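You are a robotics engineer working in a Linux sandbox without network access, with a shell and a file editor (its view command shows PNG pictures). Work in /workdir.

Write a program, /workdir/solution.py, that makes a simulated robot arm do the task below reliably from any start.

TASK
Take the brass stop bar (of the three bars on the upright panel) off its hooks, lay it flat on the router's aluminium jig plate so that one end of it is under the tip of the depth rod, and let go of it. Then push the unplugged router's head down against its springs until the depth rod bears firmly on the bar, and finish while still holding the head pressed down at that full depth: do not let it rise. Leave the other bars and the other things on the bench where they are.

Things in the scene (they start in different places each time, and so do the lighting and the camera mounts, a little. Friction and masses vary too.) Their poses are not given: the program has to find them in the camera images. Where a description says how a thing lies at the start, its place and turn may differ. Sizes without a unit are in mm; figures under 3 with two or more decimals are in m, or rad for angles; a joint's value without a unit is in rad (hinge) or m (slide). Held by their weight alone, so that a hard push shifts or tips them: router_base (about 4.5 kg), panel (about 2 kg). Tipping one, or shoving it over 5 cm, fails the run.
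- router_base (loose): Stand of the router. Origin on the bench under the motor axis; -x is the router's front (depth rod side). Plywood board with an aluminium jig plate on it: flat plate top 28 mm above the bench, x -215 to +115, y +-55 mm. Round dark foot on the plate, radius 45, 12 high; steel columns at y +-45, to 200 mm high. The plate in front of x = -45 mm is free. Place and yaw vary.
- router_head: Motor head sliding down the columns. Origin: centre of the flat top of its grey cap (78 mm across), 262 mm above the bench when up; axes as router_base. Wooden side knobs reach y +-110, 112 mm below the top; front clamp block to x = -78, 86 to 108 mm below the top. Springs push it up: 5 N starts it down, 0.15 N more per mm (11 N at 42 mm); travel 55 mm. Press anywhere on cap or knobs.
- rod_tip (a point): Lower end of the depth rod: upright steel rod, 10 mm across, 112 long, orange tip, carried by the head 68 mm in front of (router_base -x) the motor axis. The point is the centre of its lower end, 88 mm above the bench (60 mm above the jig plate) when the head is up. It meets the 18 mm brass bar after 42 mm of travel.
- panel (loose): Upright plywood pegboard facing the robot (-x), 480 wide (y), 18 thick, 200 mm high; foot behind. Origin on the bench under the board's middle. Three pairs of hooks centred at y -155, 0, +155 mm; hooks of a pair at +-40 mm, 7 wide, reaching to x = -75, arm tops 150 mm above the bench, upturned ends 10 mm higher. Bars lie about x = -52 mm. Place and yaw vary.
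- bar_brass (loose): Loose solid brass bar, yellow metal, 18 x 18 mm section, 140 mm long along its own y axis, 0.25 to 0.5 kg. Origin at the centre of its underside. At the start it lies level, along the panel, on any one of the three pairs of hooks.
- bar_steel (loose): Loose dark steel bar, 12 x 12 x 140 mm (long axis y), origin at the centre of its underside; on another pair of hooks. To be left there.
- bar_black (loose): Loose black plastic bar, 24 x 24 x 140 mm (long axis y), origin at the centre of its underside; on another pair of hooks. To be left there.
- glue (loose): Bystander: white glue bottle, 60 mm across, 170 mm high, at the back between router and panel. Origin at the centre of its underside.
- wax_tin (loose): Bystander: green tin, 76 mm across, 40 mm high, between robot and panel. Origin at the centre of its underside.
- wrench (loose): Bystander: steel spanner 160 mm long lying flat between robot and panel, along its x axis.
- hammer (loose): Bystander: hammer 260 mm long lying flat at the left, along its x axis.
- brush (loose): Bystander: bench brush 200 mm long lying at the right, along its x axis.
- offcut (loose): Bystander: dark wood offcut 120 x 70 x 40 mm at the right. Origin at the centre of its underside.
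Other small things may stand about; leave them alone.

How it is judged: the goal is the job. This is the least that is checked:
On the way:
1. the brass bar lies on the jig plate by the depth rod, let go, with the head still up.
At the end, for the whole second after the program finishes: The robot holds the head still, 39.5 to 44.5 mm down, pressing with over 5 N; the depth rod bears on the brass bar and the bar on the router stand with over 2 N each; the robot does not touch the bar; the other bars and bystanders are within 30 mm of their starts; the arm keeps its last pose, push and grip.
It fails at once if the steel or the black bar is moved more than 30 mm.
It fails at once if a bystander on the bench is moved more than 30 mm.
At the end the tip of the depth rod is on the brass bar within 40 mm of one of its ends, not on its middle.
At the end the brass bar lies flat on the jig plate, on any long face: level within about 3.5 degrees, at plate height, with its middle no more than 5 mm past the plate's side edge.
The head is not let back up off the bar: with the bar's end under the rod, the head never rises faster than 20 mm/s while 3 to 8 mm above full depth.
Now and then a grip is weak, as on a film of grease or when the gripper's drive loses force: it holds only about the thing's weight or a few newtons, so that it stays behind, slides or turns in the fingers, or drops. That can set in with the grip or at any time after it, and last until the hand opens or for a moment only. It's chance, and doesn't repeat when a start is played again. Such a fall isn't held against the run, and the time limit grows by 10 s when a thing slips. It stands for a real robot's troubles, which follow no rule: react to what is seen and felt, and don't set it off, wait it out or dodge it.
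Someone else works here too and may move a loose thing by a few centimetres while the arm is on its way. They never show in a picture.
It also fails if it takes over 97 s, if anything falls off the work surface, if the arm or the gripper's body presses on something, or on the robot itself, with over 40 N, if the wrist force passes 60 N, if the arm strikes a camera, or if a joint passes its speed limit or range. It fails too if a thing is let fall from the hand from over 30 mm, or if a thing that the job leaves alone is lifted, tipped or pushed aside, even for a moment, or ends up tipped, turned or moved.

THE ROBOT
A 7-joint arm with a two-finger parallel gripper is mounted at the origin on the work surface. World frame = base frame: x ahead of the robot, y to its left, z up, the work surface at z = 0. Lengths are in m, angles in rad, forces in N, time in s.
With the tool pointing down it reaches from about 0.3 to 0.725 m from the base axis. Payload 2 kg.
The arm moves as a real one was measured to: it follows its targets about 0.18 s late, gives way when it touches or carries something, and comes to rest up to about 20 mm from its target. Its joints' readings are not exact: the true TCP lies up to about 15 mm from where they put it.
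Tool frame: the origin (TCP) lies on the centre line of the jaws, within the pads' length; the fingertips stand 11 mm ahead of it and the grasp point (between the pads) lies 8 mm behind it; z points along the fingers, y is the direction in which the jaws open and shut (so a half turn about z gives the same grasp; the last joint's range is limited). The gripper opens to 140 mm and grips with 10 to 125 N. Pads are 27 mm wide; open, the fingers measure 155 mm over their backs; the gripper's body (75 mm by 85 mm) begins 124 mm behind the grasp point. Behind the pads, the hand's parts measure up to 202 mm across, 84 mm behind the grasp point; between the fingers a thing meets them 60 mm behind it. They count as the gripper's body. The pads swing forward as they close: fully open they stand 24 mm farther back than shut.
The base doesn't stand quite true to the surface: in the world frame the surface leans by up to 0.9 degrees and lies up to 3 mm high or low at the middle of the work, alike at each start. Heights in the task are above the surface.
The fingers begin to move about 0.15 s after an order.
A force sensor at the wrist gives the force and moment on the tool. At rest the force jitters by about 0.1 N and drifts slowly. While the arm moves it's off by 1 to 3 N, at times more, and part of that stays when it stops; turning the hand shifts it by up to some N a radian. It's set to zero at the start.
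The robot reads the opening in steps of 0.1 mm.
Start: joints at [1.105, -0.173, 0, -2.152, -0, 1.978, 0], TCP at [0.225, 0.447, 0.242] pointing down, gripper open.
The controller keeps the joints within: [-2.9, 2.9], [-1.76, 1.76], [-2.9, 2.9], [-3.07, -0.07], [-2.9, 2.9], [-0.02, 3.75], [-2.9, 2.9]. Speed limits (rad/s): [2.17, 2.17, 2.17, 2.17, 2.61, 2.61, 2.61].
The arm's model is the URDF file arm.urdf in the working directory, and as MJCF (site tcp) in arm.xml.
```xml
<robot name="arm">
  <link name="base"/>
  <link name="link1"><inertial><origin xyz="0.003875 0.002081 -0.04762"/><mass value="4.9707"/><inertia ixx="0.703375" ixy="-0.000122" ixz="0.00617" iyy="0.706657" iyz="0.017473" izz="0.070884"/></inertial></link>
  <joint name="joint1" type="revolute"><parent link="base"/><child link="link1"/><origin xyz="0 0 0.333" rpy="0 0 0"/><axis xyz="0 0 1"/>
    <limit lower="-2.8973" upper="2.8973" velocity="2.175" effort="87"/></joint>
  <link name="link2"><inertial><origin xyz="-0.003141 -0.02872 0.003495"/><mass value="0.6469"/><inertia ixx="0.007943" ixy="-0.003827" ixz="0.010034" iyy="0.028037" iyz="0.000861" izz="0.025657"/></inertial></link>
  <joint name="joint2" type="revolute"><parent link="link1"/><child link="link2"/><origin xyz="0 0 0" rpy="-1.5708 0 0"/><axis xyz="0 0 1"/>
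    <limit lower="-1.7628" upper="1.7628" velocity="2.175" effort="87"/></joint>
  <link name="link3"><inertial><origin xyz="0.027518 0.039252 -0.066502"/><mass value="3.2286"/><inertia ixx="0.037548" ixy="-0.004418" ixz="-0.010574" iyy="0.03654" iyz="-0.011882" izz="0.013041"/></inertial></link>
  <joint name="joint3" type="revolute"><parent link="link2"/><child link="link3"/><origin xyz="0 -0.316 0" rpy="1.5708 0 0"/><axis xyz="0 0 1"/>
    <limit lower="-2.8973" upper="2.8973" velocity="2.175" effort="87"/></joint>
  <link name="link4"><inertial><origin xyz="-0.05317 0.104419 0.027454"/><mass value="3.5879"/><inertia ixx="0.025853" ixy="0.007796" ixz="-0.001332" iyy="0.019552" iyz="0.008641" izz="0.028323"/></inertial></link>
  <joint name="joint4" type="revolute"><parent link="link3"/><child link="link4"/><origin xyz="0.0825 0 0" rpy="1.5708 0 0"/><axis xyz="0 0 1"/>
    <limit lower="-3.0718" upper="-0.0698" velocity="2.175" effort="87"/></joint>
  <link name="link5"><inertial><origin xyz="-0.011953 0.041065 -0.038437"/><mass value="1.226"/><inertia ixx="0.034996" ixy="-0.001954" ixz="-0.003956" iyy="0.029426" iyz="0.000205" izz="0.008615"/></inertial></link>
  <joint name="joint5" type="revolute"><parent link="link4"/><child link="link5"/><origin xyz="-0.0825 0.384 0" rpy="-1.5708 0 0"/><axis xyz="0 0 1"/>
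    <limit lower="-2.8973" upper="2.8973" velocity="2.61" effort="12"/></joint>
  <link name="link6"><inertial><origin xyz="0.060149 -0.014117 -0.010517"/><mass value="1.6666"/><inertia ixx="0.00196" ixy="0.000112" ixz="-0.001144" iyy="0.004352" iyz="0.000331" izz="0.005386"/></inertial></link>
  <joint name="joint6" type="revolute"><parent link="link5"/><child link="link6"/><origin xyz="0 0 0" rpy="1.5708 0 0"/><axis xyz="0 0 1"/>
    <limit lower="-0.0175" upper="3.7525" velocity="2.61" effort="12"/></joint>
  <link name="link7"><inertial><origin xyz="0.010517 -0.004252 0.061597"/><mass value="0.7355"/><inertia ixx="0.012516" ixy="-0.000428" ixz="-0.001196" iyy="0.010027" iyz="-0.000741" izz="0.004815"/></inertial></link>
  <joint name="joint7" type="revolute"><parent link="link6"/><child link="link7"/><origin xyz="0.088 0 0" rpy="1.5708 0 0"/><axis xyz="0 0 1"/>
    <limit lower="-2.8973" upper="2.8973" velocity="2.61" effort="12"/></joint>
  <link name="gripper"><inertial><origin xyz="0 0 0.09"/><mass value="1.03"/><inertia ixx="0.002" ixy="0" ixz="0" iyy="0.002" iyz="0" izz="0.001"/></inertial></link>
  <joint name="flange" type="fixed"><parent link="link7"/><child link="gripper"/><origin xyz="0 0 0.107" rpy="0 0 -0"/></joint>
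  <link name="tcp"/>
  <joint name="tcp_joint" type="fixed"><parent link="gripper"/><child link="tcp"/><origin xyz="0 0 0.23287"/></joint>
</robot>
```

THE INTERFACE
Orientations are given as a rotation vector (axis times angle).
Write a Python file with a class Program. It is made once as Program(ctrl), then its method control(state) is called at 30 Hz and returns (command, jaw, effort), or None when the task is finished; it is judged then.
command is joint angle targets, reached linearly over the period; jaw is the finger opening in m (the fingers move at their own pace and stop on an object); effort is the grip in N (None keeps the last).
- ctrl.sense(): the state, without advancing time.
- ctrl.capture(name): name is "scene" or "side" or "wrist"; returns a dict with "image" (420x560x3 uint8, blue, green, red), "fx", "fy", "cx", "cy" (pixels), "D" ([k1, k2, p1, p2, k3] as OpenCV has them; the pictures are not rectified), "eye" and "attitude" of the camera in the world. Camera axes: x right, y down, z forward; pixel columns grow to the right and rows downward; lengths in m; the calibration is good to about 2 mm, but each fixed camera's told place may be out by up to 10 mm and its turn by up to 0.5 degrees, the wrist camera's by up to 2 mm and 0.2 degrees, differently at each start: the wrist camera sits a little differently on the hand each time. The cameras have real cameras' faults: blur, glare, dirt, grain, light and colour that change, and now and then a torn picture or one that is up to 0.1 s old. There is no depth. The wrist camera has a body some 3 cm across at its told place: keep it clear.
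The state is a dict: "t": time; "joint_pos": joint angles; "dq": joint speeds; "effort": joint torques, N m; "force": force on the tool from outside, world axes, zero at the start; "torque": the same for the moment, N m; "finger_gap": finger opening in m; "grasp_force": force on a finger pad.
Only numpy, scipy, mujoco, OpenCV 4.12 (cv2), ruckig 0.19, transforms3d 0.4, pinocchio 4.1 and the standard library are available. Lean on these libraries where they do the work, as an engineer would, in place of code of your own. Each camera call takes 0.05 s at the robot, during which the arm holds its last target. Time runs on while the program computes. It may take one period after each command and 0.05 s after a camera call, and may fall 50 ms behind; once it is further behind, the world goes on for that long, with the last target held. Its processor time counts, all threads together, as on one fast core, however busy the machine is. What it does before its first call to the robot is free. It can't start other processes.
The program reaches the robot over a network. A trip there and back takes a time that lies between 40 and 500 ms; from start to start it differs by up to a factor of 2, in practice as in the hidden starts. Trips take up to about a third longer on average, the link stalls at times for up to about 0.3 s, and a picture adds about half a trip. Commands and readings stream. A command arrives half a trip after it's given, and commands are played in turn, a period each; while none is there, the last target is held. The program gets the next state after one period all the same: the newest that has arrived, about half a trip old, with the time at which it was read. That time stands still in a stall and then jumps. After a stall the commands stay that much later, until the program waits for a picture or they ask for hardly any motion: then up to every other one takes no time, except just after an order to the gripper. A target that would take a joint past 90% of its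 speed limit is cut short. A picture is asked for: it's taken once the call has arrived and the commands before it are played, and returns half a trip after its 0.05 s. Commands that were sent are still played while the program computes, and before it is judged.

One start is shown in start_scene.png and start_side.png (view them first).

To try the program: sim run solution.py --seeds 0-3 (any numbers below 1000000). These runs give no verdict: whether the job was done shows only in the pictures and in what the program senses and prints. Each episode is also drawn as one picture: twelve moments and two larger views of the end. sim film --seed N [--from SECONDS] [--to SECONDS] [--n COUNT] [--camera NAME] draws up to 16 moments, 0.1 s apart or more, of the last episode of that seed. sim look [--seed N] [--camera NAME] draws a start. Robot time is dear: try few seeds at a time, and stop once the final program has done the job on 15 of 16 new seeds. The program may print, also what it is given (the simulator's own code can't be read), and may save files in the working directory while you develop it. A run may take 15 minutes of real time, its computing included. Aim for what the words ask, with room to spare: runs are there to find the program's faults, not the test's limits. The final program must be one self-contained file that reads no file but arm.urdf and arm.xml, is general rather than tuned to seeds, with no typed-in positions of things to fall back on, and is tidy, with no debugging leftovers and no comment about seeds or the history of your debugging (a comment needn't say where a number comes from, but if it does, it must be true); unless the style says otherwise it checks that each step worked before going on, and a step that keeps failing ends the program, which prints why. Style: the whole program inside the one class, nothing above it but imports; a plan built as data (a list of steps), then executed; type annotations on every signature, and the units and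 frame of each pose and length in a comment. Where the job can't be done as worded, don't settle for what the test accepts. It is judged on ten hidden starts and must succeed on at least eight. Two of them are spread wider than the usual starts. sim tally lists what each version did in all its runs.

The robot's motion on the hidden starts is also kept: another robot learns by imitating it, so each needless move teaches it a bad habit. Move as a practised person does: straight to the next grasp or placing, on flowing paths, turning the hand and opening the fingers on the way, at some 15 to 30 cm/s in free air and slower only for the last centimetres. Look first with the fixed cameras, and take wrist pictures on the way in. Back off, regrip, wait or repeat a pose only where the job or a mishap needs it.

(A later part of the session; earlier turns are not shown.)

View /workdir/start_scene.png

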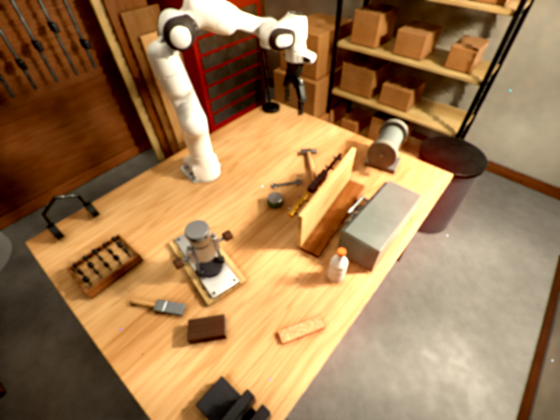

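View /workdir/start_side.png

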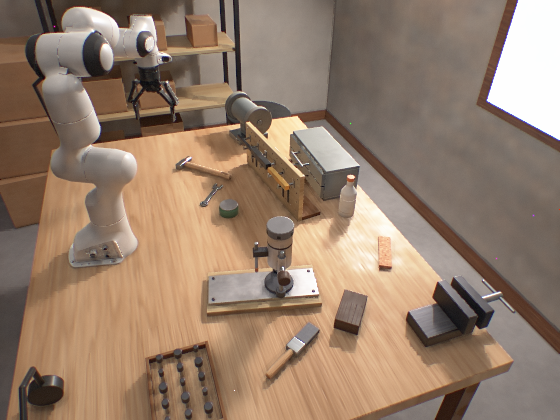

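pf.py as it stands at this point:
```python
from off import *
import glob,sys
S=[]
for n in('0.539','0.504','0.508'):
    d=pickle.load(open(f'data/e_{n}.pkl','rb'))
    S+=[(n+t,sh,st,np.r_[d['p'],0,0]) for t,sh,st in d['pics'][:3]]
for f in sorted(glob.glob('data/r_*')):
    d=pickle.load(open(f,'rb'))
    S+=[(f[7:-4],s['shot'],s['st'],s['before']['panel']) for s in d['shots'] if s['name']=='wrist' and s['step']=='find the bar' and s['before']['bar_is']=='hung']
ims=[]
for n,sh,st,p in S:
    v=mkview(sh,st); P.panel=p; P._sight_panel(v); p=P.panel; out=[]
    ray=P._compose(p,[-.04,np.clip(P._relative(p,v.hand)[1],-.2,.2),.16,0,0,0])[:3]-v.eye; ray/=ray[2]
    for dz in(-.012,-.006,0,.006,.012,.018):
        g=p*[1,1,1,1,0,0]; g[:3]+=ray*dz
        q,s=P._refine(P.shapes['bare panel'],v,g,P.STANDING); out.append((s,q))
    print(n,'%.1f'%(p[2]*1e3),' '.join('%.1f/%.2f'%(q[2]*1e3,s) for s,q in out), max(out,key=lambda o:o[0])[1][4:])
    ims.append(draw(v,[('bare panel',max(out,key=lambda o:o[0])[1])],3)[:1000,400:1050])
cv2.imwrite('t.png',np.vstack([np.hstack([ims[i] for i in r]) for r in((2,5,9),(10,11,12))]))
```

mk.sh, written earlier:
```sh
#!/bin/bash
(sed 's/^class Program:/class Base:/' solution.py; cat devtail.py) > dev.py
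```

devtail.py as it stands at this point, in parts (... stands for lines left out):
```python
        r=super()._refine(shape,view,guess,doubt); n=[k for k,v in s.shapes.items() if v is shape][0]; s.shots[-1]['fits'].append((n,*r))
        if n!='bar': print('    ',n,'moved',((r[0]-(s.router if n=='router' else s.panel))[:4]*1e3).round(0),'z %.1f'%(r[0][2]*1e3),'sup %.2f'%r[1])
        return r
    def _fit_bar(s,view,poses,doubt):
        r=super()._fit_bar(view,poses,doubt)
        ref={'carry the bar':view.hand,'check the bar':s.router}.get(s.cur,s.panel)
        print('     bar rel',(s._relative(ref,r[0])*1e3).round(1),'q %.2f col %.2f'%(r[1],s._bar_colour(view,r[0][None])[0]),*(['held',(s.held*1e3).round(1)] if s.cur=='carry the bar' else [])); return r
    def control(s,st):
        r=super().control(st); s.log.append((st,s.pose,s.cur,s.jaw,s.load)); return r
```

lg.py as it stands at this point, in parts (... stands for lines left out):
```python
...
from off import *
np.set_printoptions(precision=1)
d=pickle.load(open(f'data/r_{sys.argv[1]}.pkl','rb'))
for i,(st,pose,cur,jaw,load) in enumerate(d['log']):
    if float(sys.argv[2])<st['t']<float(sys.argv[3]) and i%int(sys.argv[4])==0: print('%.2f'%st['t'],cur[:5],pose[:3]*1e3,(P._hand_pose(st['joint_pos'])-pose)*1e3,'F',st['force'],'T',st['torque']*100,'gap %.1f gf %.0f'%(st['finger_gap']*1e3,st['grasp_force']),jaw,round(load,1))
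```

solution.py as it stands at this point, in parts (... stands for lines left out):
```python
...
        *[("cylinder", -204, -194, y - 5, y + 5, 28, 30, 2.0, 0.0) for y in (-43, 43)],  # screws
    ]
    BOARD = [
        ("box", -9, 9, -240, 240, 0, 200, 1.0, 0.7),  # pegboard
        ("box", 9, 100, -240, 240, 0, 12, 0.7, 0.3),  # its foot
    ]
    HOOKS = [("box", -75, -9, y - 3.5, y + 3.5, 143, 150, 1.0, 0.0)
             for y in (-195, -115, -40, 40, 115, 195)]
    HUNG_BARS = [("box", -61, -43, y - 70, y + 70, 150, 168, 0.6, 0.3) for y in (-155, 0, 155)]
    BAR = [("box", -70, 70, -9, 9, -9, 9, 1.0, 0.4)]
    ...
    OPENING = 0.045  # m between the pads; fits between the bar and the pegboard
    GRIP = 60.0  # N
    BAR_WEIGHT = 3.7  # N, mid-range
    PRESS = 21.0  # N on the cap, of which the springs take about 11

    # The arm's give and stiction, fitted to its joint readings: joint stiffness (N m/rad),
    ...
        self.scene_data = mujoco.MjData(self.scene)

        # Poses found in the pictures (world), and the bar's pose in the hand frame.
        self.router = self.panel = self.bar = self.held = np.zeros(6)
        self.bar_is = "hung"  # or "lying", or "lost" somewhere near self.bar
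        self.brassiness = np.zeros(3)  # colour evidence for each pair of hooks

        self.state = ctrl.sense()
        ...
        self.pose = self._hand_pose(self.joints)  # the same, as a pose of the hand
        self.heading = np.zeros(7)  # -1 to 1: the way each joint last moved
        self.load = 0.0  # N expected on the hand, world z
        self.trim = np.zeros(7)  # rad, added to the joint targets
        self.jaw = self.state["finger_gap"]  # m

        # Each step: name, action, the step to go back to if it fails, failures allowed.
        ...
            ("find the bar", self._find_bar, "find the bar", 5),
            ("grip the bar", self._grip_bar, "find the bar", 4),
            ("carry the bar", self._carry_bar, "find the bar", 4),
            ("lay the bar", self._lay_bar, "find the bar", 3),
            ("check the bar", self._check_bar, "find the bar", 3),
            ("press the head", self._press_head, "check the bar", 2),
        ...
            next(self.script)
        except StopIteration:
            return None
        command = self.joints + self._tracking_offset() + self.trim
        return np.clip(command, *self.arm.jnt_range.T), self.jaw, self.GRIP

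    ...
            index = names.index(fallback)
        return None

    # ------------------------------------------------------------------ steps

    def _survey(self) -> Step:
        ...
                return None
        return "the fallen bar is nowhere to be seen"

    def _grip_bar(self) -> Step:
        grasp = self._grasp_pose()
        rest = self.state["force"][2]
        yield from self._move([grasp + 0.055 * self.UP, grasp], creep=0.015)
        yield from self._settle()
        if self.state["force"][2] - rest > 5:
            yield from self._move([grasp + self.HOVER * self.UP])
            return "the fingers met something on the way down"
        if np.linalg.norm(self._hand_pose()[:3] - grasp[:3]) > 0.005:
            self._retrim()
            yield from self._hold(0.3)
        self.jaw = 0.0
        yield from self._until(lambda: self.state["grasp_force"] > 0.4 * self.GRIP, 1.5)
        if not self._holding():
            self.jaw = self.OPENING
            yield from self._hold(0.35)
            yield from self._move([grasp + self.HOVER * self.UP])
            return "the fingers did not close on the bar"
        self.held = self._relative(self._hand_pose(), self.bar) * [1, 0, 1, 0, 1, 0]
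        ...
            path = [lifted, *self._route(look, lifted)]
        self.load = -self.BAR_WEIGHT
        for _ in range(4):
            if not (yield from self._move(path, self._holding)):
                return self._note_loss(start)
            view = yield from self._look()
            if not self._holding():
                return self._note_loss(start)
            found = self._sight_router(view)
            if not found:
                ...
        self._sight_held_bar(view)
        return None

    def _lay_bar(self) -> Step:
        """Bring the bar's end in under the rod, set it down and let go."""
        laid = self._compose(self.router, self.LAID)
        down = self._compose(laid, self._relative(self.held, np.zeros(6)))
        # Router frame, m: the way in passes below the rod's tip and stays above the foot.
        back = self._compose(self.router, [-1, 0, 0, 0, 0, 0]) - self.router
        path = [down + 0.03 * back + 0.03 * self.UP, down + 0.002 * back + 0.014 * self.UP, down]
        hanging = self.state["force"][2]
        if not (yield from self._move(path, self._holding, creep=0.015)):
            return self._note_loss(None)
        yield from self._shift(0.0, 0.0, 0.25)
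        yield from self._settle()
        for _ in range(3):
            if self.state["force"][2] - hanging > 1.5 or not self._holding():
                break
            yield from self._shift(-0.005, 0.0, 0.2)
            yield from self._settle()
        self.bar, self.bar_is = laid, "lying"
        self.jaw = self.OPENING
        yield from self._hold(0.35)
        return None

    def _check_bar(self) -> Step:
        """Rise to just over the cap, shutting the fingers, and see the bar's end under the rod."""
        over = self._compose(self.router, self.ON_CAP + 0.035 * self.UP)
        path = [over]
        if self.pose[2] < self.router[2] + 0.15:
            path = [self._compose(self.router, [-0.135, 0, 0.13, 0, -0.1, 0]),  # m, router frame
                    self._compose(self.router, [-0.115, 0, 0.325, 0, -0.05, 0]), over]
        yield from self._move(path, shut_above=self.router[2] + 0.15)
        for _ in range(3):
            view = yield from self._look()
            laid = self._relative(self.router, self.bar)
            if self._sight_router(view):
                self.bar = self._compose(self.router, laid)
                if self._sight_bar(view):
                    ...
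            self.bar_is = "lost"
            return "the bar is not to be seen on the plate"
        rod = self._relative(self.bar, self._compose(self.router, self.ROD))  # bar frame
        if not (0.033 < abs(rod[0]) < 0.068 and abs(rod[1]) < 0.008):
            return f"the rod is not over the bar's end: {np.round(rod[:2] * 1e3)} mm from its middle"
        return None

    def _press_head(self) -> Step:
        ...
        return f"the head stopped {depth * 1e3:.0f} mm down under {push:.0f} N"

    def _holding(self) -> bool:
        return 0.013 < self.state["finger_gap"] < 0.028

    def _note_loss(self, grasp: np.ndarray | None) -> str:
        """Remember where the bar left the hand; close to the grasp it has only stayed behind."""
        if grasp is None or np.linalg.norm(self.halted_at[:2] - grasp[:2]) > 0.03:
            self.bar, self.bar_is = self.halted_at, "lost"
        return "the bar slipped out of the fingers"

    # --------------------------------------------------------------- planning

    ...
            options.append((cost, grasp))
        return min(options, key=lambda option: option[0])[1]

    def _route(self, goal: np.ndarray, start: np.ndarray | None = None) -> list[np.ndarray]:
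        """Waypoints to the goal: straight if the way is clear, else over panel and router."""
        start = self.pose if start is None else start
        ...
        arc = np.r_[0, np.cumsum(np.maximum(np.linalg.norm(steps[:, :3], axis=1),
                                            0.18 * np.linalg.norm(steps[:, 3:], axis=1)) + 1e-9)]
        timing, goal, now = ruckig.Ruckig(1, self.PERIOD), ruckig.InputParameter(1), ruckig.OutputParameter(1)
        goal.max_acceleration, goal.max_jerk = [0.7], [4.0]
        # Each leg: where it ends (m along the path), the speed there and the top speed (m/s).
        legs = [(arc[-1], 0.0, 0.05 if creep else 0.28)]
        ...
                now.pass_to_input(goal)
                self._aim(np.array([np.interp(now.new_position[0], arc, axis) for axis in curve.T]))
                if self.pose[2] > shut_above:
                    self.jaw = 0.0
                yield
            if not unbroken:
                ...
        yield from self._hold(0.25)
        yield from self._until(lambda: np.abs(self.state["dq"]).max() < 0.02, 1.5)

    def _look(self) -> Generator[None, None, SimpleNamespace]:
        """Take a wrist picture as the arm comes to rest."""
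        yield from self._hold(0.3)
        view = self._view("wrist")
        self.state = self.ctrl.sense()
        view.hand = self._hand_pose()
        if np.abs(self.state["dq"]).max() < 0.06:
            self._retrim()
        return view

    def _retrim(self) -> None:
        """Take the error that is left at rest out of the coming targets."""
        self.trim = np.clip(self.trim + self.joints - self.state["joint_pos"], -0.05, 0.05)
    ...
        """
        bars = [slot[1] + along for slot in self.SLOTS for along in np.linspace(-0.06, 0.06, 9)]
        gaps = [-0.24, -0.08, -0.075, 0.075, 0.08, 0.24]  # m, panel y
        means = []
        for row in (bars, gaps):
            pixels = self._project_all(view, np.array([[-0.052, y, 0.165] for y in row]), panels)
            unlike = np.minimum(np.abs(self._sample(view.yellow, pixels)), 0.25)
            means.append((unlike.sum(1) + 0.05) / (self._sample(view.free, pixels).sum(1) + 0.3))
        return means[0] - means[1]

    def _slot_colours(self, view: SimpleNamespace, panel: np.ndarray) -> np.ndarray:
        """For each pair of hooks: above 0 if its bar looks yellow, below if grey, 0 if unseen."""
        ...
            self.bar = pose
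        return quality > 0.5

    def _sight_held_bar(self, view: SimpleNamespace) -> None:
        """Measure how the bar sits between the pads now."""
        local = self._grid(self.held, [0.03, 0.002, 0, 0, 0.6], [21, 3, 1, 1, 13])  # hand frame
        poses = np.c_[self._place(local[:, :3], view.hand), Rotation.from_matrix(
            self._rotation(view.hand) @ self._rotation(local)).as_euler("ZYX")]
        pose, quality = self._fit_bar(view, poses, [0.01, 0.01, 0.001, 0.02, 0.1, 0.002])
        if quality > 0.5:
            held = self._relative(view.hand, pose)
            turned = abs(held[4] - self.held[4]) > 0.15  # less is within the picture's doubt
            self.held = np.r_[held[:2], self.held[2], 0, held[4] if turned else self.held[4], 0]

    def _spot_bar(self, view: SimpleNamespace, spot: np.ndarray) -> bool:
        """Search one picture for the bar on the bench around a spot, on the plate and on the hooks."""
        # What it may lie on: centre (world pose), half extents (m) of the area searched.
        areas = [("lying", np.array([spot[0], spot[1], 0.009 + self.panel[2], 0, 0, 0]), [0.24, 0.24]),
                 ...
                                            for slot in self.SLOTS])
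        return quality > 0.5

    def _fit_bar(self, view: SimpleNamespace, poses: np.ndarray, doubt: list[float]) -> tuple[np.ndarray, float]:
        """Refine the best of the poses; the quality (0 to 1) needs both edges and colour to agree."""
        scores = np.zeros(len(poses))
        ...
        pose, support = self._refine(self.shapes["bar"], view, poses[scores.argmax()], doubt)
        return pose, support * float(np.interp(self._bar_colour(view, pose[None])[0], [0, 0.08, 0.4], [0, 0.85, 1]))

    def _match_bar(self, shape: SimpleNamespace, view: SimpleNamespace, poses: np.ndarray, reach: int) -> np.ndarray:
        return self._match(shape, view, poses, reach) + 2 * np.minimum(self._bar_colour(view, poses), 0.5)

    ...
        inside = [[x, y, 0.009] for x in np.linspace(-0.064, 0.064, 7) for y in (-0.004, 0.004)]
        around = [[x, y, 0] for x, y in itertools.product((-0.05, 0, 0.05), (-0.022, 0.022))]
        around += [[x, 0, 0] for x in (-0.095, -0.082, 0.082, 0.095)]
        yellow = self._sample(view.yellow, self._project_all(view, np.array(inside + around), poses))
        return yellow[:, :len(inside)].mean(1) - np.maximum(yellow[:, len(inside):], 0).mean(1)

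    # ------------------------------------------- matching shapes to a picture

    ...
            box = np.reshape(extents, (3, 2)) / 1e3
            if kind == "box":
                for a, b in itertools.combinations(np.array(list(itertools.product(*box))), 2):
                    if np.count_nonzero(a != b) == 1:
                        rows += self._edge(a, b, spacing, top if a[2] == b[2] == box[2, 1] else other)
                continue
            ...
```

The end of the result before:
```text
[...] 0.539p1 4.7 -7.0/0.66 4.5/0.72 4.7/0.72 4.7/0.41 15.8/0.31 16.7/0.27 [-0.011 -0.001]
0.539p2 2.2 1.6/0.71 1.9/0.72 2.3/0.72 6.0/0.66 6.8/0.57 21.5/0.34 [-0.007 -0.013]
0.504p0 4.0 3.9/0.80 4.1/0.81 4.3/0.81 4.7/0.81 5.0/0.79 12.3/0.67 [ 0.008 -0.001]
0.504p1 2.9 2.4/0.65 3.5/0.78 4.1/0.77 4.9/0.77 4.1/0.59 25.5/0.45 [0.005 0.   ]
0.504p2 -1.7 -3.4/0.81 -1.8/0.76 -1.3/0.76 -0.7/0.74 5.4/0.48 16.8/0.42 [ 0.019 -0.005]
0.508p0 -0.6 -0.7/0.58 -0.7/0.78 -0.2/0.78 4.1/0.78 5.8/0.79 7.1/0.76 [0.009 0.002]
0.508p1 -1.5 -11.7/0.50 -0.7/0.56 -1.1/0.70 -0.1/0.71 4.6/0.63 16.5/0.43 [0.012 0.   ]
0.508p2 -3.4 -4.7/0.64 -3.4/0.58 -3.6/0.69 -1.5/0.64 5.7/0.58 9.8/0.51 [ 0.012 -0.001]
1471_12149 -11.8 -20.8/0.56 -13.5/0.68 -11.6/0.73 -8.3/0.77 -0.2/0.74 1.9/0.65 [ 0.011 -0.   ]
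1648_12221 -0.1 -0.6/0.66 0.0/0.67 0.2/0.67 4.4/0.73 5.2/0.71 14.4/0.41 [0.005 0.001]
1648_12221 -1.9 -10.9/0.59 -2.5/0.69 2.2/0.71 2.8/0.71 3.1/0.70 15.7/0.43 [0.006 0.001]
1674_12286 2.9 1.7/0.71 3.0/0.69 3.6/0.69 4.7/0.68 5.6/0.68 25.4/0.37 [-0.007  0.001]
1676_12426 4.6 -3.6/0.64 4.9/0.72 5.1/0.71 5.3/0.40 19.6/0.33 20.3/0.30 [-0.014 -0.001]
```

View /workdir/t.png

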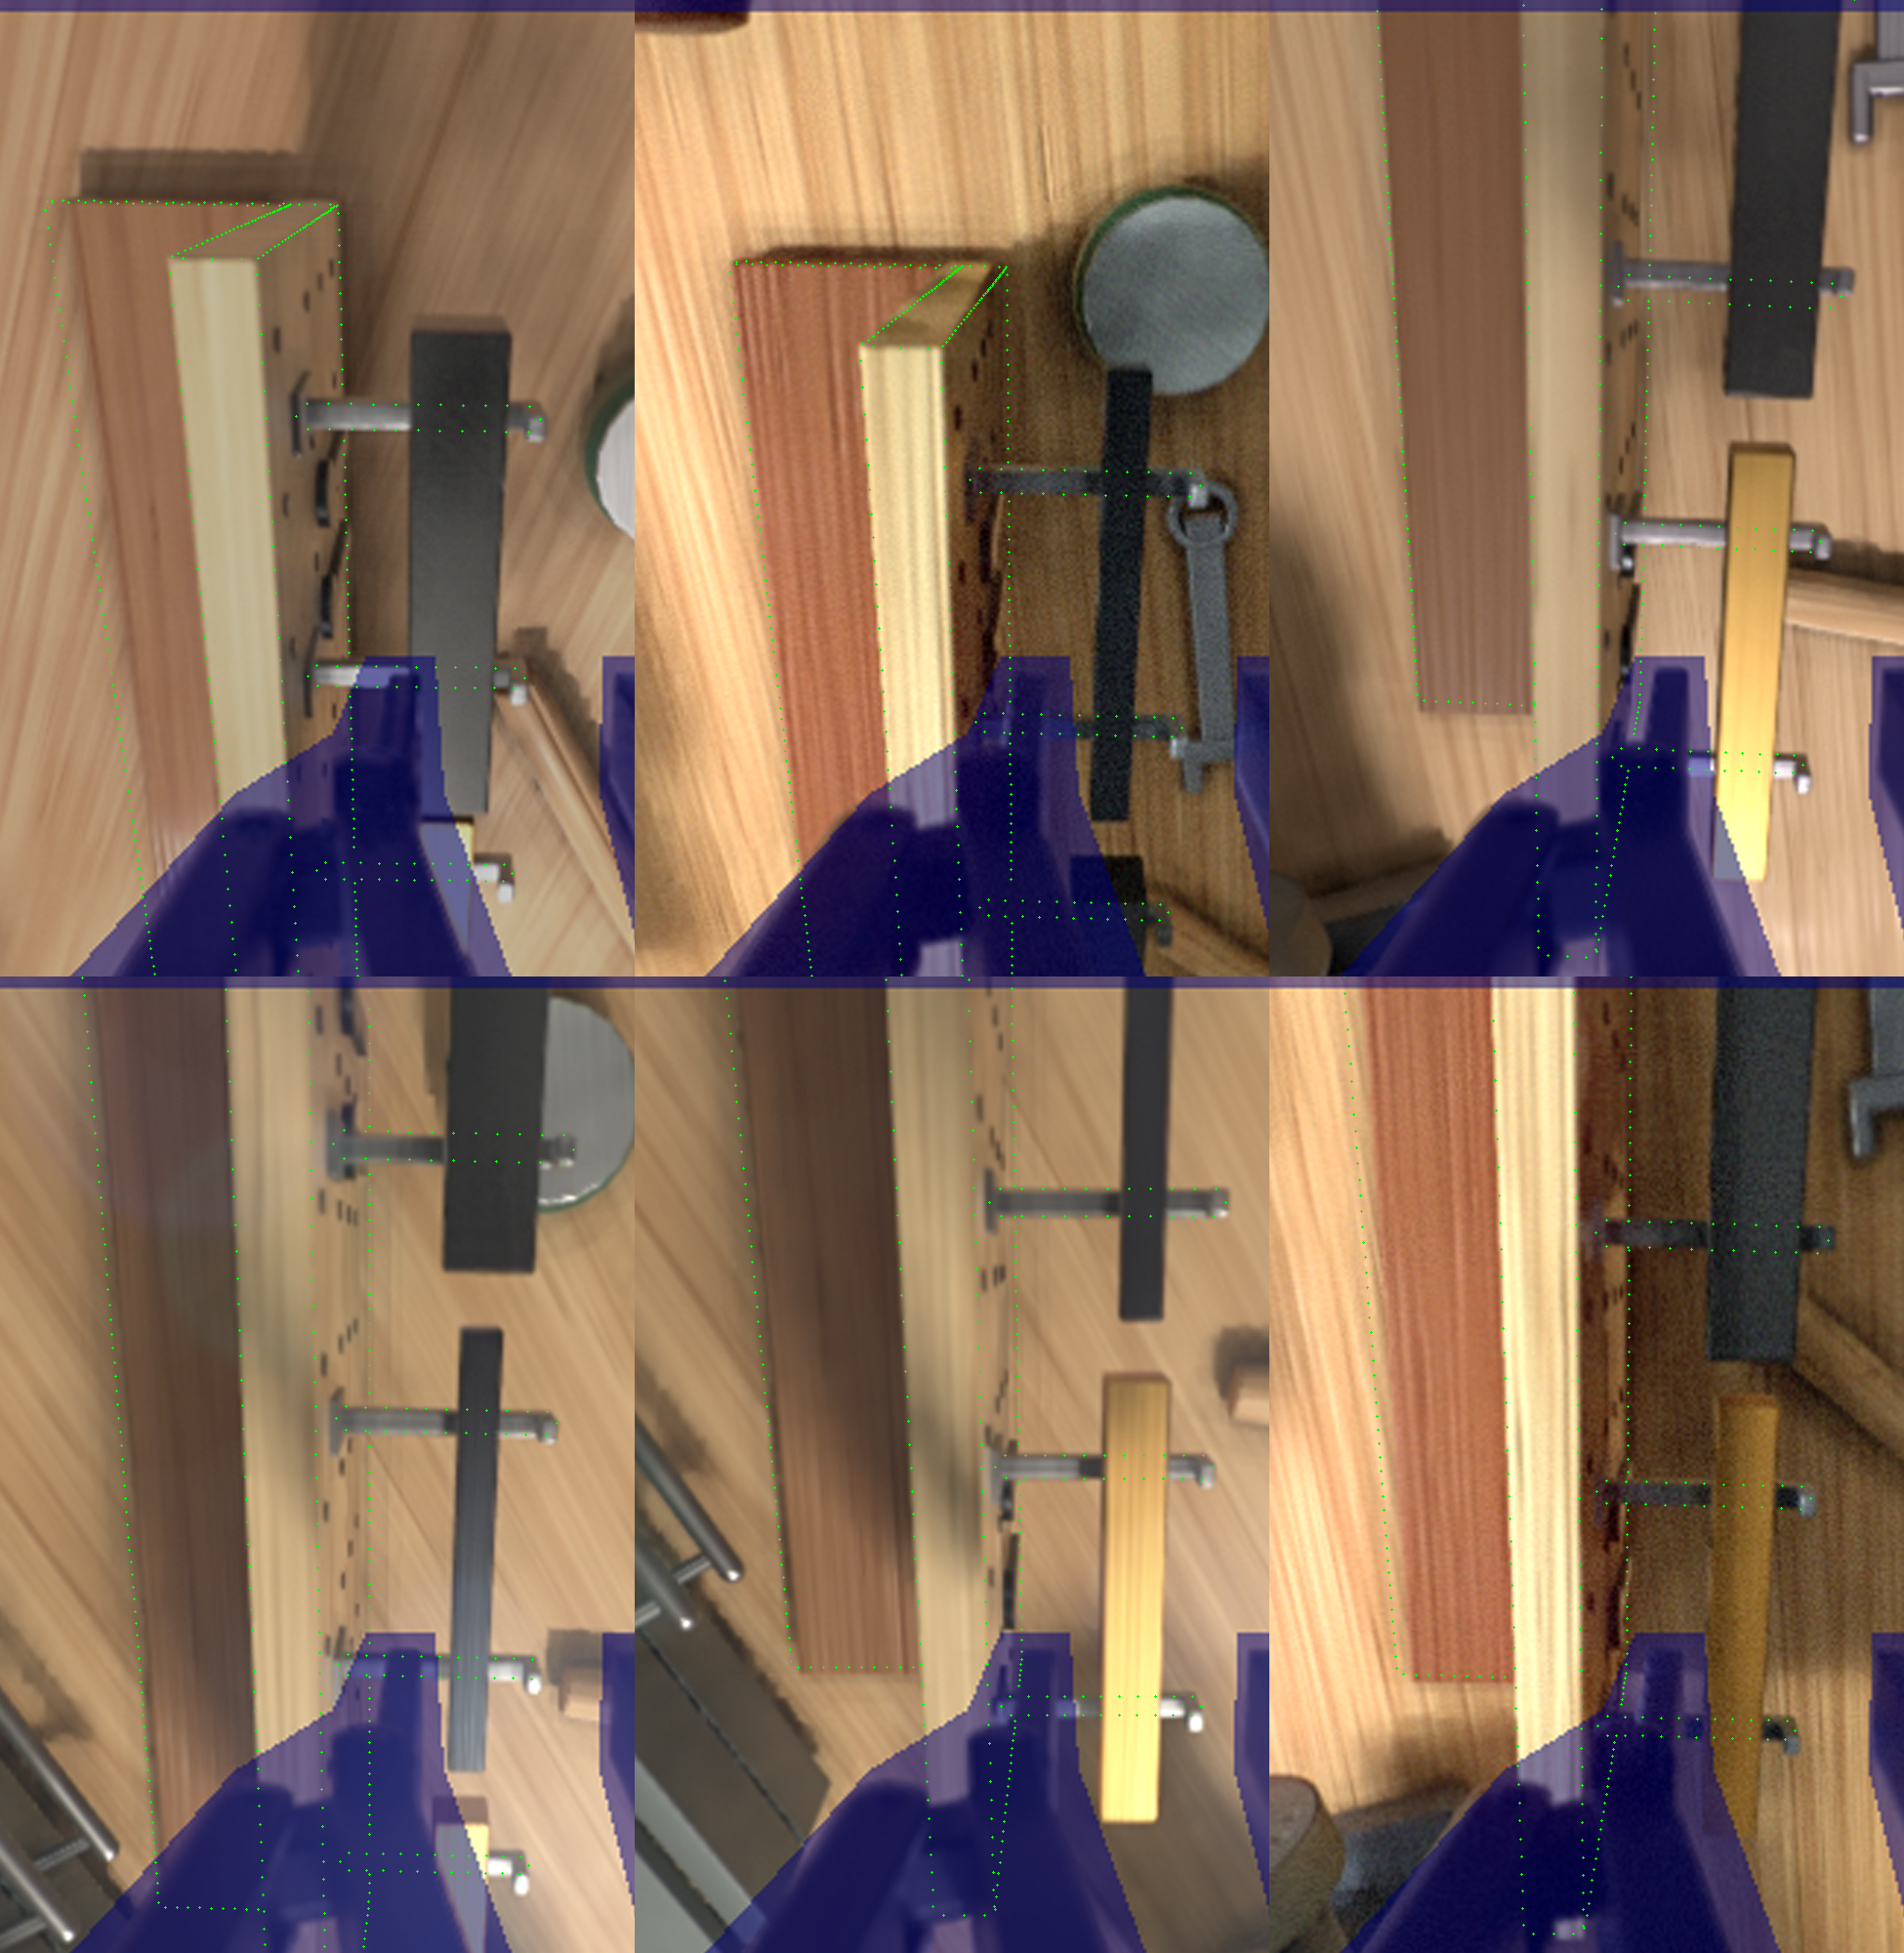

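```bash
cd /workdir; cat > ed.py <<'E'
s=open('solution.py').read()
def rep(a,b):
    global s
    assert s.count(a)==1,(s.count(a),a); s=s.replace(a,b)
def between(a,b,new):
    global s
    i=s.index(a); j=s.index(b,i); s=s[:i]+new+s[j:]
def save(): open('solution.py','w').write(s)
E
python - <<'E'
exec(open('ed.py').read())
rep('"box", 9, 100,','"box", 9, 89,')
rep('0, 200, 1.0, 0.7),  # pegboard','0, 200, 1.0, 0.5),  # pegboard')
rep('''[("box", -75, -9, y - 3.5, y + 3.5, 143, 150, 1.0, 0.0)
             for y in (-195, -115, -40, 40, 115, 195)]''','''[("box", *x, y - 3.5, y + 3.5, 143, 148, 2.5, 0.0)  # the parts beside the bar
             for x in ((-76, -62), (-42, -12)) for y in (-195, -115, -40, 40, 115, 195)]''')
rep("if np.count_nonzero(a != b) == 1:","if np.count_nonzero(a != b) == 1 and np.linalg.norm(a - b) > 0.0075:")
rep("        self.trim = np.zeros(7)  # rad, added to the joint targets\n","")
rep("self._tracking_offset() + self.trim","self._tracking_offset()")
between("        if np.abs(self.state[\"dq\"]).max() < 0.06:","    def _aim","        return view\n\n")
rep('''    def _look(self) -> Generator[None, None, SimpleNamespace]:
        """Take a wrist picture as the arm comes to rest."""
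        yield from self._hold(0.3)
''','''    def _look(self, wait: float = 0.3) -> Generator[None, None, SimpleNamespace]:
        """Take a wrist picture once the arm has had `wait` s to catch up with its target."""
        yield from self._hold(wait)
''')
rep("[0.7], [4.0]","[0.6], [2.5]")
rep("PRESS = 21.0","PRESS = 22.0")
rep("0.013 < self.state","0.009 < self.state")
rep('("lay the bar", self._lay_bar, "find the bar", 3)','("lay the bar", self._lay_bar, "check the bar", 3)')
between("    def _grip_bar","        self.jaw = 0.0\n",'''    def _grip_bar(self) -> Step:
        grasp = self._grasp_pose()
        rest = self.state["force"][2]

        def unhindered() -> bool:
            return self.state["force"][2] - rest < 6

        arrived = yield from self._move([grasp + 0.055 * self.UP, grasp], unhindered, creep=0.015)
        yield from self._settle()
        if not (arrived and unhindered()):
            yield from self._move([grasp + self.HOVER * self.UP])
            return "the fingers met something on the way down"
        short = (grasp - self._hand_pose()) * [1, 1, 1, 0, 0, 0]
        if np.linalg.norm(short) > 0.007:
            yield from self._move([grasp + short])
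            yield from self._settle()
''')
between("    def _lay_bar","    def _check_bar",'''    def _lay_bar(self) -> Step:
        """Bring the bar's end in under the rod, set it down, see that it lies right and let go."""
        hanging = self.state["force"][2]
        down = self._laying_pose()
        # The way in passes below the rod's tip and stays above the foot.
        back = self._compose(self.router, [-1, 0, 0, 0, 0, 0]) - self.router  # 1 m along router -x
        path = [down + 0.03 * (back + self.UP), down + 0.002 * back + 0.014 * self.UP, down]
        for _ in range(4):
            self.load = -self.BAR_WEIGHT
            if not (yield from self._move(path, self._holding, creep=0.015)):
                break
            yield from self._shift(0.0, 0.0, 0.2)
            view = yield from self._look(0.2)
            if not (self._holding() and self._sight_router(view)):
                break
            self._sight_held_bar(view)
            self.bar = self._compose(view.hand, self.held)
            end = self._relative(self.router, self._compose(self.bar, [0.056, 0, 0, 0, 0, 0]))
            if np.all(np.abs(end[:2] - self.ROD[:2]) < [0.007, 0.005]):
                break
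            down = self._laying_pose() + (self.pose - view.hand) * [1, 1, 0, 1, 0, 0]
            path = [self.pose + 0.02 * self.UP, down + 0.02 * self.UP, down]
        for _ in range(3):
            if self.state["force"][2] - hanging > 1.5 or not self._holding():
                break
            yield from self._shift(-0.005, 0.0, 0.2)
            yield from self._settle()
        slipped = not self._holding()
        self.bar, self.bar_is = self._compose(self.router, self.LAID), "lying"
        self.jaw, self.load = self.OPENING, 0.0
        yield from self._hold(0.35)
        return "the bar slipped out of the fingers" if slipped else None

''')
rep('''        if not (0.033 < abs(rod[0]) < 0.068 and abs(rod[1]) < 0.008):
            return f"the rod is not over the bar's end: {np.round(rod[:2] * 1e3)} mm from its middle"
''','''        if not (0.034 < abs(rod[0]) < 0.067 and abs(rod[1]) < 0.008):
            return f"the rod is not over the bar's end: {np.round(rod[:2] * 1e3)} mm from its middle"
        axis = self._relative(self.bar, self.router)  # bar frame
        if np.linalg.norm(np.maximum(np.abs(axis[:2]) - [0.07, 0.009], 0)) < 0.042:
            return "the bar's end rests on the router's foot"
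''')
between("    def _note_loss","    # ------------------------------------------------------------","""    def _note_loss(self, grasp: np.ndarray, hand: np.ndarray) -> str:
        \"\"\"Remember where the bar left the hand; straight over the grasp it has only stayed behind.\"\"\"
        if np.linalg.norm(hand[:2] - grasp[:2]) > 0.03:
            self.bar, self.bar_is = hand, "lost"
        return "the bar slipped out of the fingers"

""")
rep('''self._holding)):
                return self._note_loss(start)''','''self._holding)):
                return self._note_loss(start, self.halted_at)''')
rep("return self._note_loss(start)\n","return self._note_loss(start, view.hand)\n")
rep("    def _route(",'''    def _laying_pose(self) -> np.ndarray:
        """The hand's pose that puts the bar, as it is held now, in its place on the plate."""
        down = self._compose(self._compose(self.router, self.LAID), self._relative(self.held, np.zeros(6)))
        down[4] = np.clip(down[4], -0.45, -0.04)  # rad; a bar turned further is levelled by the plate
        return down

    def _route(''')
between("    def _sight_held_bar","    def _spot_bar",'''    def _sight_held_bar(self, view: SimpleNamespace) -> None:
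        """Measure how the bar sits between the pads now: it may have slid or turned."""
        local = self._grid(self.held, [0.03, 0.002, 0, 0, 0.6], [31, 3, 1, 1, 9])  # hand frame
        poses = np.c_[self._place(local[:, :3], view.hand), Rotation.from_matrix(
            self._rotation(view.hand) @ self._rotation(local)).as_euler("ZYX")]
        change = np.abs(local - self.held) @ [4, 0, 0, 0, 0.3, 0]
        pose, quality = self._fit_bar(view, poses, [0.01, 0.01, 0.001, 0.02, 0.02, 0.002], change)
        if quality > 0.5:
            held = self._relative(view.hand, pose)
            turned = abs(held[4] - self.held[4]) > 0.2  # less is within the picture's doubt
            self.held = np.r_[held[:2], self.held[2], 0, held[4] if turned else self.held[4], 0]

''')
between("    def _fit_bar","    def _match_bar",'''    def _fit_bar(self, view: SimpleNamespace, poses: np.ndarray, doubt: list[float],
                 handicap: np.ndarray | float = 0.0) -> tuple[np.ndarray, float]:
        """Refine the best of the poses; the quality (0 to 1) needs both edges and colour to agree."""
        scores = np.zeros(len(poses))
        turns = np.unique(poses[:, 3:5].round(1), axis=0, return_inverse=True)[1].ravel()
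        for turn in range(turns.max() + 1):
            scores[turns == turn] = self._match_bar(self.shapes["bar"], view, poses[turns == turn], 1)
        pose, support = self._refine(self.shapes["bar"], view, poses[(scores - handicap).argmax()], doubt)
        colour = self._bar_colour(view, pose[None])[0]
        return pose, support * float(np.interp(colour, [-0.06, 0.04, 0.3], [0, 0.8, 1]))

''')
rep('''        yellow = self._sample(view.yellow, self._project_all(view, np.array(inside + around), poses))
        return yellow[:, :len(inside)].mean(1) - np.maximum(yellow[:, len(inside):], 0).mean(1)
''','''        means = []
        for points, least in ((inside, -0.3), (around, -0.05)):
            pixels = self._project_all(view, np.array(points), poses)
            seen = np.maximum(self._sample(view.free, pixels).sum(1), 0.4 * len(points))
            means.append(np.maximum(self._sample(view.yellow, pixels), least).sum(1) / seen)
        return means[0] - means[1]
''')
rep("        self.router = self.panel = self.bar = self.held = np.zeros(6)\n","        self.router = self.panel = self.bar = self.held = np.zeros(6)\n        self.halted_at = np.zeros(6)  # the hand's pose when a move was last broken off\n")
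save()
E
export OMP_NUM_THREADS=1 OPENBLAS_NUM_THREADS=1; python pf.py
python - <<'E'
s=open('devtail.py').read()
s=s.replace("def _fit_bar(s,view,poses,doubt):","def _fit_bar(s,view,poses,*a):").replace("_fit_bar(view,poses,doubt)","_fit_bar(view,poses,*a)").replace("'carry the bar':view.hand,","'carry the bar':view.hand,'lay the bar':s.router,").replace("s.log.append((st,s.pose,s.cur,s.jaw,s.load))","s.log.append((st,s.pose,s.cur,s.jaw,s.load,s.joints,s.heading,r))")
open('devtail.py','w').write(s)
E
sed -i 's/(st,pose,cur,jaw,load) in/(st,pose,cur,jaw,load,*_) in/' lg.py; ./mk.sh;  sim run dev.py --seeds 4-9
```

```text
0.539p0 6.8 6.6/0.90 6.7/0.90 6.8/0.90 7.0/0.90 7.2/0.90 21.5/0.49 [-0.013 -0.002]
0.539p1 6.7 2.5/0.74 6.6/0.86 6.7/0.87 10.5/0.48 18.1/0.48 19.5/0.48 [-0.012 -0.002]
0.539p2 4.5 -4.1/0.78 4.4/0.85 4.6/0.85 5.2/0.81 8.8/0.76 26.7/0.46 [-0.01  -0.012]
0.504p0 6.1 5.6/0.89 5.8/0.89 6.3/0.88 6.4/0.88 26.2/0.44 31.1/0.56 [-0.012 -0.   ]
0.504p1 6.1 4.0/0.73 5.1/0.81 5.5/0.81 6.9/0.74 26.9/0.61 27.8/0.61 [-0.011  0.001]
0.504p2 0.2 0.3/0.88 0.4/0.90 1.0/0.91 4.8/0.73 8.9/0.48 18.1/0.56 [-0.017 -0.005]
0.508p0 2.1 1.7/0.75 2.1/0.74 2.4/0.73 7.9/0.77 10.1/0.72 24.6/0.45 [-0.021  0.004]
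0.508p1 7.2 -8.8/0.55 7.0/0.58 7.6/0.60 9.0/0.63 24.2/0.53 24.5/0.53 [-0.022  0.001]
0.508p2 8.0 -0.5/0.66 9.0/0.68 9.8/0.68 10.2/0.51 15.2/0.48 23.5/0.37 [-0.018  0.004]
1471_12149 7.9 1.3/0.74 5.4/0.72 7.9/0.69 9.4/0.70 29.4/0.55 30.8/0.61 [0.002 0.   ]
1648_12221 2.0 -10.0/0.45 2.0/0.67 2.5/0.67 8.7/0.70 8.7/0.52 24.9/0.46 [-0.022  0.003]
1648_12221 4.9 -14.8/0.53 4.6/0.70 5.0/0.69 5.3/0.70 23.9/0.56 29.7/0.68 [-0.004 -0.   ]
1674_12286 5.5 4.5/0.76 5.2/0.76 5.9/0.78 6.8/0.77 7.8/0.80 29.4/0.53 [-0.005 -0.001]
1676_12426 7.2 -4.0/0.70 7.0/0.87 7.2/0.86 7.7/0.63 20.1/0.48 20.7/0.47 [-0.016 -0.003]
seed 4: ran (20.99 s, 1.7 s of it while the program computed)
  peaks (forces smoothed over 0.04 s; joint_speed as a share of its limit): {'wrist_N': 25.86, 'joint_speed': 0.57}
  printed:
      [0.0-0.0] survey err [0. 0. 0. 0.] F [0. 0. 0.] gap 139.9 gf 0
         bare panel moved [ 21.   0. -11. -44.] z -10.8 sup 0.81
         bare panel moved [ 0. -8. 16. -1.] z 5.0 sup 0.80
         bar rel [ -51.1 -156.8  159.  1566.9   -0.1    0.1] q 0.80 col 0.29
      [0.0-6.0] find the bar err [ 2.1 -0.6 -0.1 -0.9] F [ 0.2 -0.  -0.2] gap 45.0 gf 0
      [6.0-8.3] grip the bar err [ 0.   0.   1.8 -0.6] F [ 3.  -0.1 -1.7] gap 14.3 gf 61
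         router moved [ 13. -17.   3. -41.] z 2.9 sup 0.86
         bar rel [  0.3  -0.4  -6.7   1.3 103.    0.2] q 0.87 col 0.26 held [  1.3   0.   -7.    0.  100.5  -0. ]
      [8.3-11.2] carry the bar err [ 0.4 -4.2 -1.1  4.5] F [ 0.2  0.9 -3.3] gap 14.3 gf 61
         router moved [-0.  4. -0.  0.] z 2.5 sup 0.84
         bar rel [-118.1   -3.5   43.7    5.1   -6.8    0.7] q 0.86 col 0.30
      [11.2-14.1] lay the bar err [ 2.6 -2.1  6.2 -0.1] F [-1.8  2.   3.4] gap 14.3 gf 62
         router moved [ 3. -4. -0. -3.] z 2.3 sup 0.79
         bar rel [-116.3   -2.7   37.     2.4   -0.     0.1] q 0.87 col 0.22
      [14.1-16.8] check the bar err [ 2.5 -1.3 -0.3  0.3] F [-0.   0.8  0.4] gap 0.0 gf 0
    Done: holding the head 40 mm down with 25 N.
      [16.8-19.5] press the head err [ 4.5 -3.   5.1 -0.1] F [-1.   1.2 25.6] gap 0.0 gf 13
    key 1829_12570
seed 5: ran (19.57 s, 1.52 s of it while the program computed)
  peaks (forces smoothed over 0.04 s; joint_speed as a share of its limit): {'wrist_N': 25.2, 'joint_speed': 0.61}
  printed:
      [0.0-0.0] survey err [0. 0. 0. 0.] F [0. 0. 0.] gap 139.9 gf 0
         bare panel moved [ 14. -11.   7. -39.] z 7.3 sup 0.83
         bar rel [ -52.2    2.   159.  1567.8   -0.1    0.1] q 0.95 col 0.40
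      [0.0-4.3] find the bar err [ 0.3 -0.6 -0.7 -1.8] F [-0.1 -0.3  0.1] gap 45.0 gf 0
      [4.3-6.7] grip the bar err [ 0.5  0.4  0.3 -0.6] F [ 0.  -0.3  4.7] gap 15.2 gf 44
         router moved [  6. -15.   3. -47.] z 3.1 sup 0.85
         bar rel [  3.5  -0.4  -5.4  -7.5 102.6  -0.7] q 0.73 col 0.51 held [  1.1   0.   -5.4   0.  100.8  -0. ]
      [6.7-9.7] carry the bar err [ 0.6 -3.3 -2.5 -1.2] F [ 0.5 -0.5 -3.4] gap 14.3 gf 62
         router moved [-0.  4. -0.  4.] z 3.0 sup 0.86
         bar rel [-117.9   -0.7   44.8   -3.8   -9.1    2.9] q 0.97 col 0.50
      [9.7-12.7] lay the bar err [ 4.6 -0.   7.5  0.4] F [-0.7  0.4  3.3] gap 14.3 gf 62
         router moved [  3.  -3.  -1. -10.] z 1.9 sup 0.77
         bar rel [-116.4    0.3   37.     1.3   -0.     0.1] q 0.92 col 0.34
      [12.7-15.4] check the bar err [ 1.7 -0.8  1.9 -0.1] F [ 0.7 -0.5 -0.1] gap 0.0 gf 0
    Done: holding the head 41 mm down with 25 N.
      [15.4-18.1] press the head err [10.6 -5.   4.4  0.4] F [ 2.2 -1.7 25.3] gap 0.0 gf 13
    key 1482_12323
seed 6: ran (21.15 s, 1.71 s of it while the program computed)
  peaks (forces smoothed over 0.04 s; joint_speed as a share of its limit): {'wrist_N': 24.43, 'joint_speed': 0.5}
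  printed:
      [0.0-0.0] survey err [0. 0. 0. 0.] F [0. 0. 0.] gap 139.9 gf 0
         bare panel moved [ -3.  -5.   6. -24.] z 5.6 sup 0.85
         bar rel [ -51.4  151.7  159.  1576.7   -0.1    0. ] q 0.80 col 0.26
      [0.0-3.5] find the bar err [ 0.5 -0.3  0.1 -1.6] F [-0.4 -0.1 -0. ] gap 45.0 gf 0
      [3.5-5.8] grip the bar err [ 0.3  1.   0.9 -0.2] F [-0.9  0.7 -0.5] gap 14.3 gf 62
         router moved [  1. -22.   6. -32.] z 5.5 sup 0.84
         bar rel [  2.4   0.4  -5.8  -0.9 105.1  -0.1] q 0.76 col 0.22 held [  0.4   0.   -6.    0.  100.6  -0. ]
      [5.8-9.5] carry the bar err [-2.5 -3.3 -3.2 11.7] F [ 0.4 -1.2 -4.5] gap 14.3 gf 61
         router moved [ 0.  4. -1. -1.] z 4.7 sup 0.95
         bar rel [-119.6   -5.3   42.9    0.4  -10.3   -3.2] q 0.72 col 0.26
         router moved [-0.  0. -0.  1.] z 4.4 sup 0.99
         bar rel [-122.8    0.1   43.     1.6  -10.5   -3.1] q 0.69 col 0.24
      [9.5-14.3] lay the bar err [ 3.1 -3.   5.6  2.2] F [-0.5 -0.4  2.1] gap 14.3 gf 62
         router moved [ 2. -3. -2. -7.] z 2.3 sup 0.70
         bar rel [-122.1    1.1   37.     1.8    0.     0.1] q 0.89 col 0.21
      [14.3-17.0] check the bar err [ 2.8 -1.6 -3.4  0.6] F [ 0.2 -1.2 -0. ] gap 0.0 gf 0
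    Done: holding the head 40 mm down with 25 N.
      [17.0-19.7] press the head err [ 4.1 -3.   4.9  0.1] F [ 0.4 -1.1 24.5] gap 0.0 gf 12
    key 1662_12382
seed 7: ran (19.47 s, 1.59 s of it while the program computed)
  peaks (forces smoothed over 0.04 s; joint_speed as a share of its limit): {'wrist_N': 24.29, 'joint_speed': 0.52}
  printed:
      [0.0-0.0] survey err [0. 0. 0. 0.] F [0. 0. 0.] gap 139.9 gf 0
         bare panel moved [  9.  -8.   4. -36.] z 4.4 sup 0.75
         bar rel [ -49.8  156.9  159.  1566.3   -0.    -0. ] q 0.78 col 0.22
      [0.0-3.8] find the bar err [ 0.9 -0.  -0.3 -1.3] F [-0.5  0.  -0. ] gap 45.0 gf 0
      [3.8-6.1] grip the bar err [ 1.4  1.3  0.6 -0.8] F [-0.5  1.4 -1.8] gap 14.4 gf 62
         router moved [ 13. -23.   5. -33.] z 4.9 sup 0.88
         bar rel [  1.2  -0.6  -5.5   3.  109.    0.3] q 0.78 col 0.22 held [ -0.1   0.   -5.7   0.  102.2  -0. ]
      [6.1-9.7] carry the bar err [-1.7 -3.9 -2.5  3. ] F [-0.5 -0.3 -4.3] gap 14.4 gf 62
         router moved [-1.  4. -0. -2.] z 4.4 sup 0.89
         bar rel [-120.8   -2.4   41.7    0.8   -4.6    0.7] q 0.76 col 0.28
      [9.7-12.7] lay the bar err [ 3.5 -0.5  4.   0.9] F [-0.3 -0.4  0.4] gap 22.3 gf 0
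         router moved [ 5. -3.  1. -2.] z 4.9 sup 0.75
         bar rel [-118.6   -1.6   37.    -2.4    0.     0.1] q 0.86 col 0.20
      [12.7-15.4] check the bar err [ 3.  -1.5 -0.2  0.7] F [-0.1 -0.6  0.1] gap 0.0 gf 0
    Done: holding the head 43 mm down with 24 N.
      [15.4-18.0] press the head err [ 5.1 -2.8  2.   0.4] F [-0.7 -0.5 24.4] gap 0.0 gf 12
    key 1483_12445
seed 8: ran (22.71 s, 1.61 s of it while the program computed)
  peaks (forces smoothed over 0.04 s; joint_speed as a share of its limit): {'wrist_N': 23.98, 'joint_speed': 0.52}; upsets: ['router_base was moved 16 mm at 11.9 s']
  printed:
      [0.0-0.0] survey err [0. 0. 0. 0.] F [0. 0. 0.] gap 139.9 gf 0
         bare panel moved [ -2.  16.   5. -30.] z 5.4 sup 0.70
         bar rel [ -52.1  153.1  159.  1567.1   -0.    -0. ] q 0.73 col 0.27
      [0.0-4.2] find the bar err [ 0.8 -0.3 -1.  -1.5] F [-0.1 -0.1 -0.2] gap 45.0 gf 0
      [4.2-6.7] grip the bar err [1.2 2.2 0.4 0. ] F [ 2.3  0.5 -1.4] gap 14.4 gf 62
         router moved [ -0.  -6.   5. -31.] z 5.2 sup 0.89
         bar rel [ -0.4  -1.1  -5.1   2.1 104.1   0.3] q 0.83 col 0.28 held [ -0.9   0.   -5.3  -0.  101.9  -0. ]
      [6.7-10.6] carry the bar err [-0.7 -3.3 -2.6  5.7] F [-0.3  1.  -3.7] gap 13.9 gf 66
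         router moved [10. 17. -1. -1.] z 4.0 sup 0.91
         bar rel [-127.4  -20.1   44.5    0.1   -7.9   -4.4] q 0.90 col 0.28
         router moved [-1. -0.  1. -4.] z 4.8 sup 0.78
         bar rel [-120.8    1.5   43.5    5.2   -8.2   -3.4] q 0.94 col 0.29
      [10.6-15.7] lay the bar err [ 4.8 -1.   7.2  3.4] F [-1.3  1.3  2.7] gap 13.9 gf 66
         router moved [ 4. -1.  0. -2.] z 5.0 sup 0.85
         bar rel [-117.8    1.8   37.    -3.5    0.1    0. ] q 0.85 col 0.19
      [15.7-18.4] check the bar err [ 2.3 -0.7  0.2  0.7] F [-0.3  1.1  0.3] gap 0.0 gf 0
    Done: holding the head 41 mm down with 20 N.
      [18.4-21.1] press the head err [ 8.9 -4.2  2.   0.3] F [ 0.7  0.7 20.1] gap 0.0 gf 10
    key 1813_12429
seed 9: ran (24.17 s, 1.81 s of it while the program computed)
  peaks (forces smoothed over 0.04 s; joint_speed as a share of its limit): {'wrist_N': 24.03, 'joint_speed': 0.61}; upsets: ['router_base was moved 22 mm at 11.4 s']
  printed:
      [0.0-0.0] survey err [0. 0. 0. 0.] F [0. 0. 0.] gap 139.9 gf 0
         bare panel moved [ 23. -12.   5. -24.] z 4.6 sup 0.84
         bar rel [ -52.4    3.5  159.  1568.9   -0.     0. ] q 0.96 col 0.26
      [0.0-3.5] find the bar err [ 0.2 -0.5 -0.1 -1.6] F [-0.   0.  -0.2] gap 45.0 gf 0
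      [3.5-6.1] grip the bar err [ 0.5 -0.   0.9 -0.8] F [ 0.1  0.7 -2.8] gap 14.3 gf 62
         router moved [  8. -23.   6. -32.] z 6.0 sup 0.87
         bar rel [ -0.3  -0.1  -6.   -0.5 100.9  -0. ] q 0.69 col 0.17 held [  1.6   0.   -6.1   0.  100.8  -0. ]
      [6.1-10.2] carry the bar err [-1.2 -3.  -4.4  8.8] F [-0.5 -0.6 -4.4] gap 14.3 gf 62
         router moved [-19.  -8.   0.  -7.] z 6.3 sup 0.83
         bar rel [-113.9   12.7   41.8   20.7    7.4    6.2] q 0.64 col 0.03
         router moved [ 0.  0. -1. -0.] z 5.7 sup 0.82
         bar rel [-114.4   -3.1   42.2    8.6    1.5   -0.6] q 0.49 col 0.02
         router moved [-0.  0. -0.  3.] z 5.6 sup 0.94
         bar rel [-119.6   -0.1   41.8   -2.1   -5.2   -3.2] q 0.49 col 0.02
      [10.2-17.3] lay the bar err [ 3.3 -3.5  4.6 -0.2] F [-1.6 -0.2  2.2] gap 14.3 gf 62
         router moved [ 2. -1.  0. -2.] z 6.1 sup 0.85
         bar rel [-120.5   -0.    37.    -5.6    0.1    0.1] q 0.87 col 0.20
      [17.3-20.0] check the bar err [ 3.1 -0.6 -0.4  1.5] F [-0.9 -0.4  0.2] gap 0.0 gf 0
    Done: holding the head 43 mm down with 23 N.
      [20.0-22.7] press the head err [ 7.6 -6.1  2.1 -0. ] F [ 0.5 -1.4 22.7] gap 0.0 gf 11
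    key 1801_12247
seed 4 drawn, picture: /workdir/pics/film_31_4.png
seed 5 drawn, picture: /workdir/pics/film_31_5.png
seed 6 drawn, picture: /workdir/pics/film_31_6.png
seed 7 drawn, picture: /workdir/pics/film_31_7.png
seed 8 drawn, picture: /workdir/pics/film_31_8.png
seed 9 drawn, picture: /workdir/pics/film_31_9.png
6 run
```

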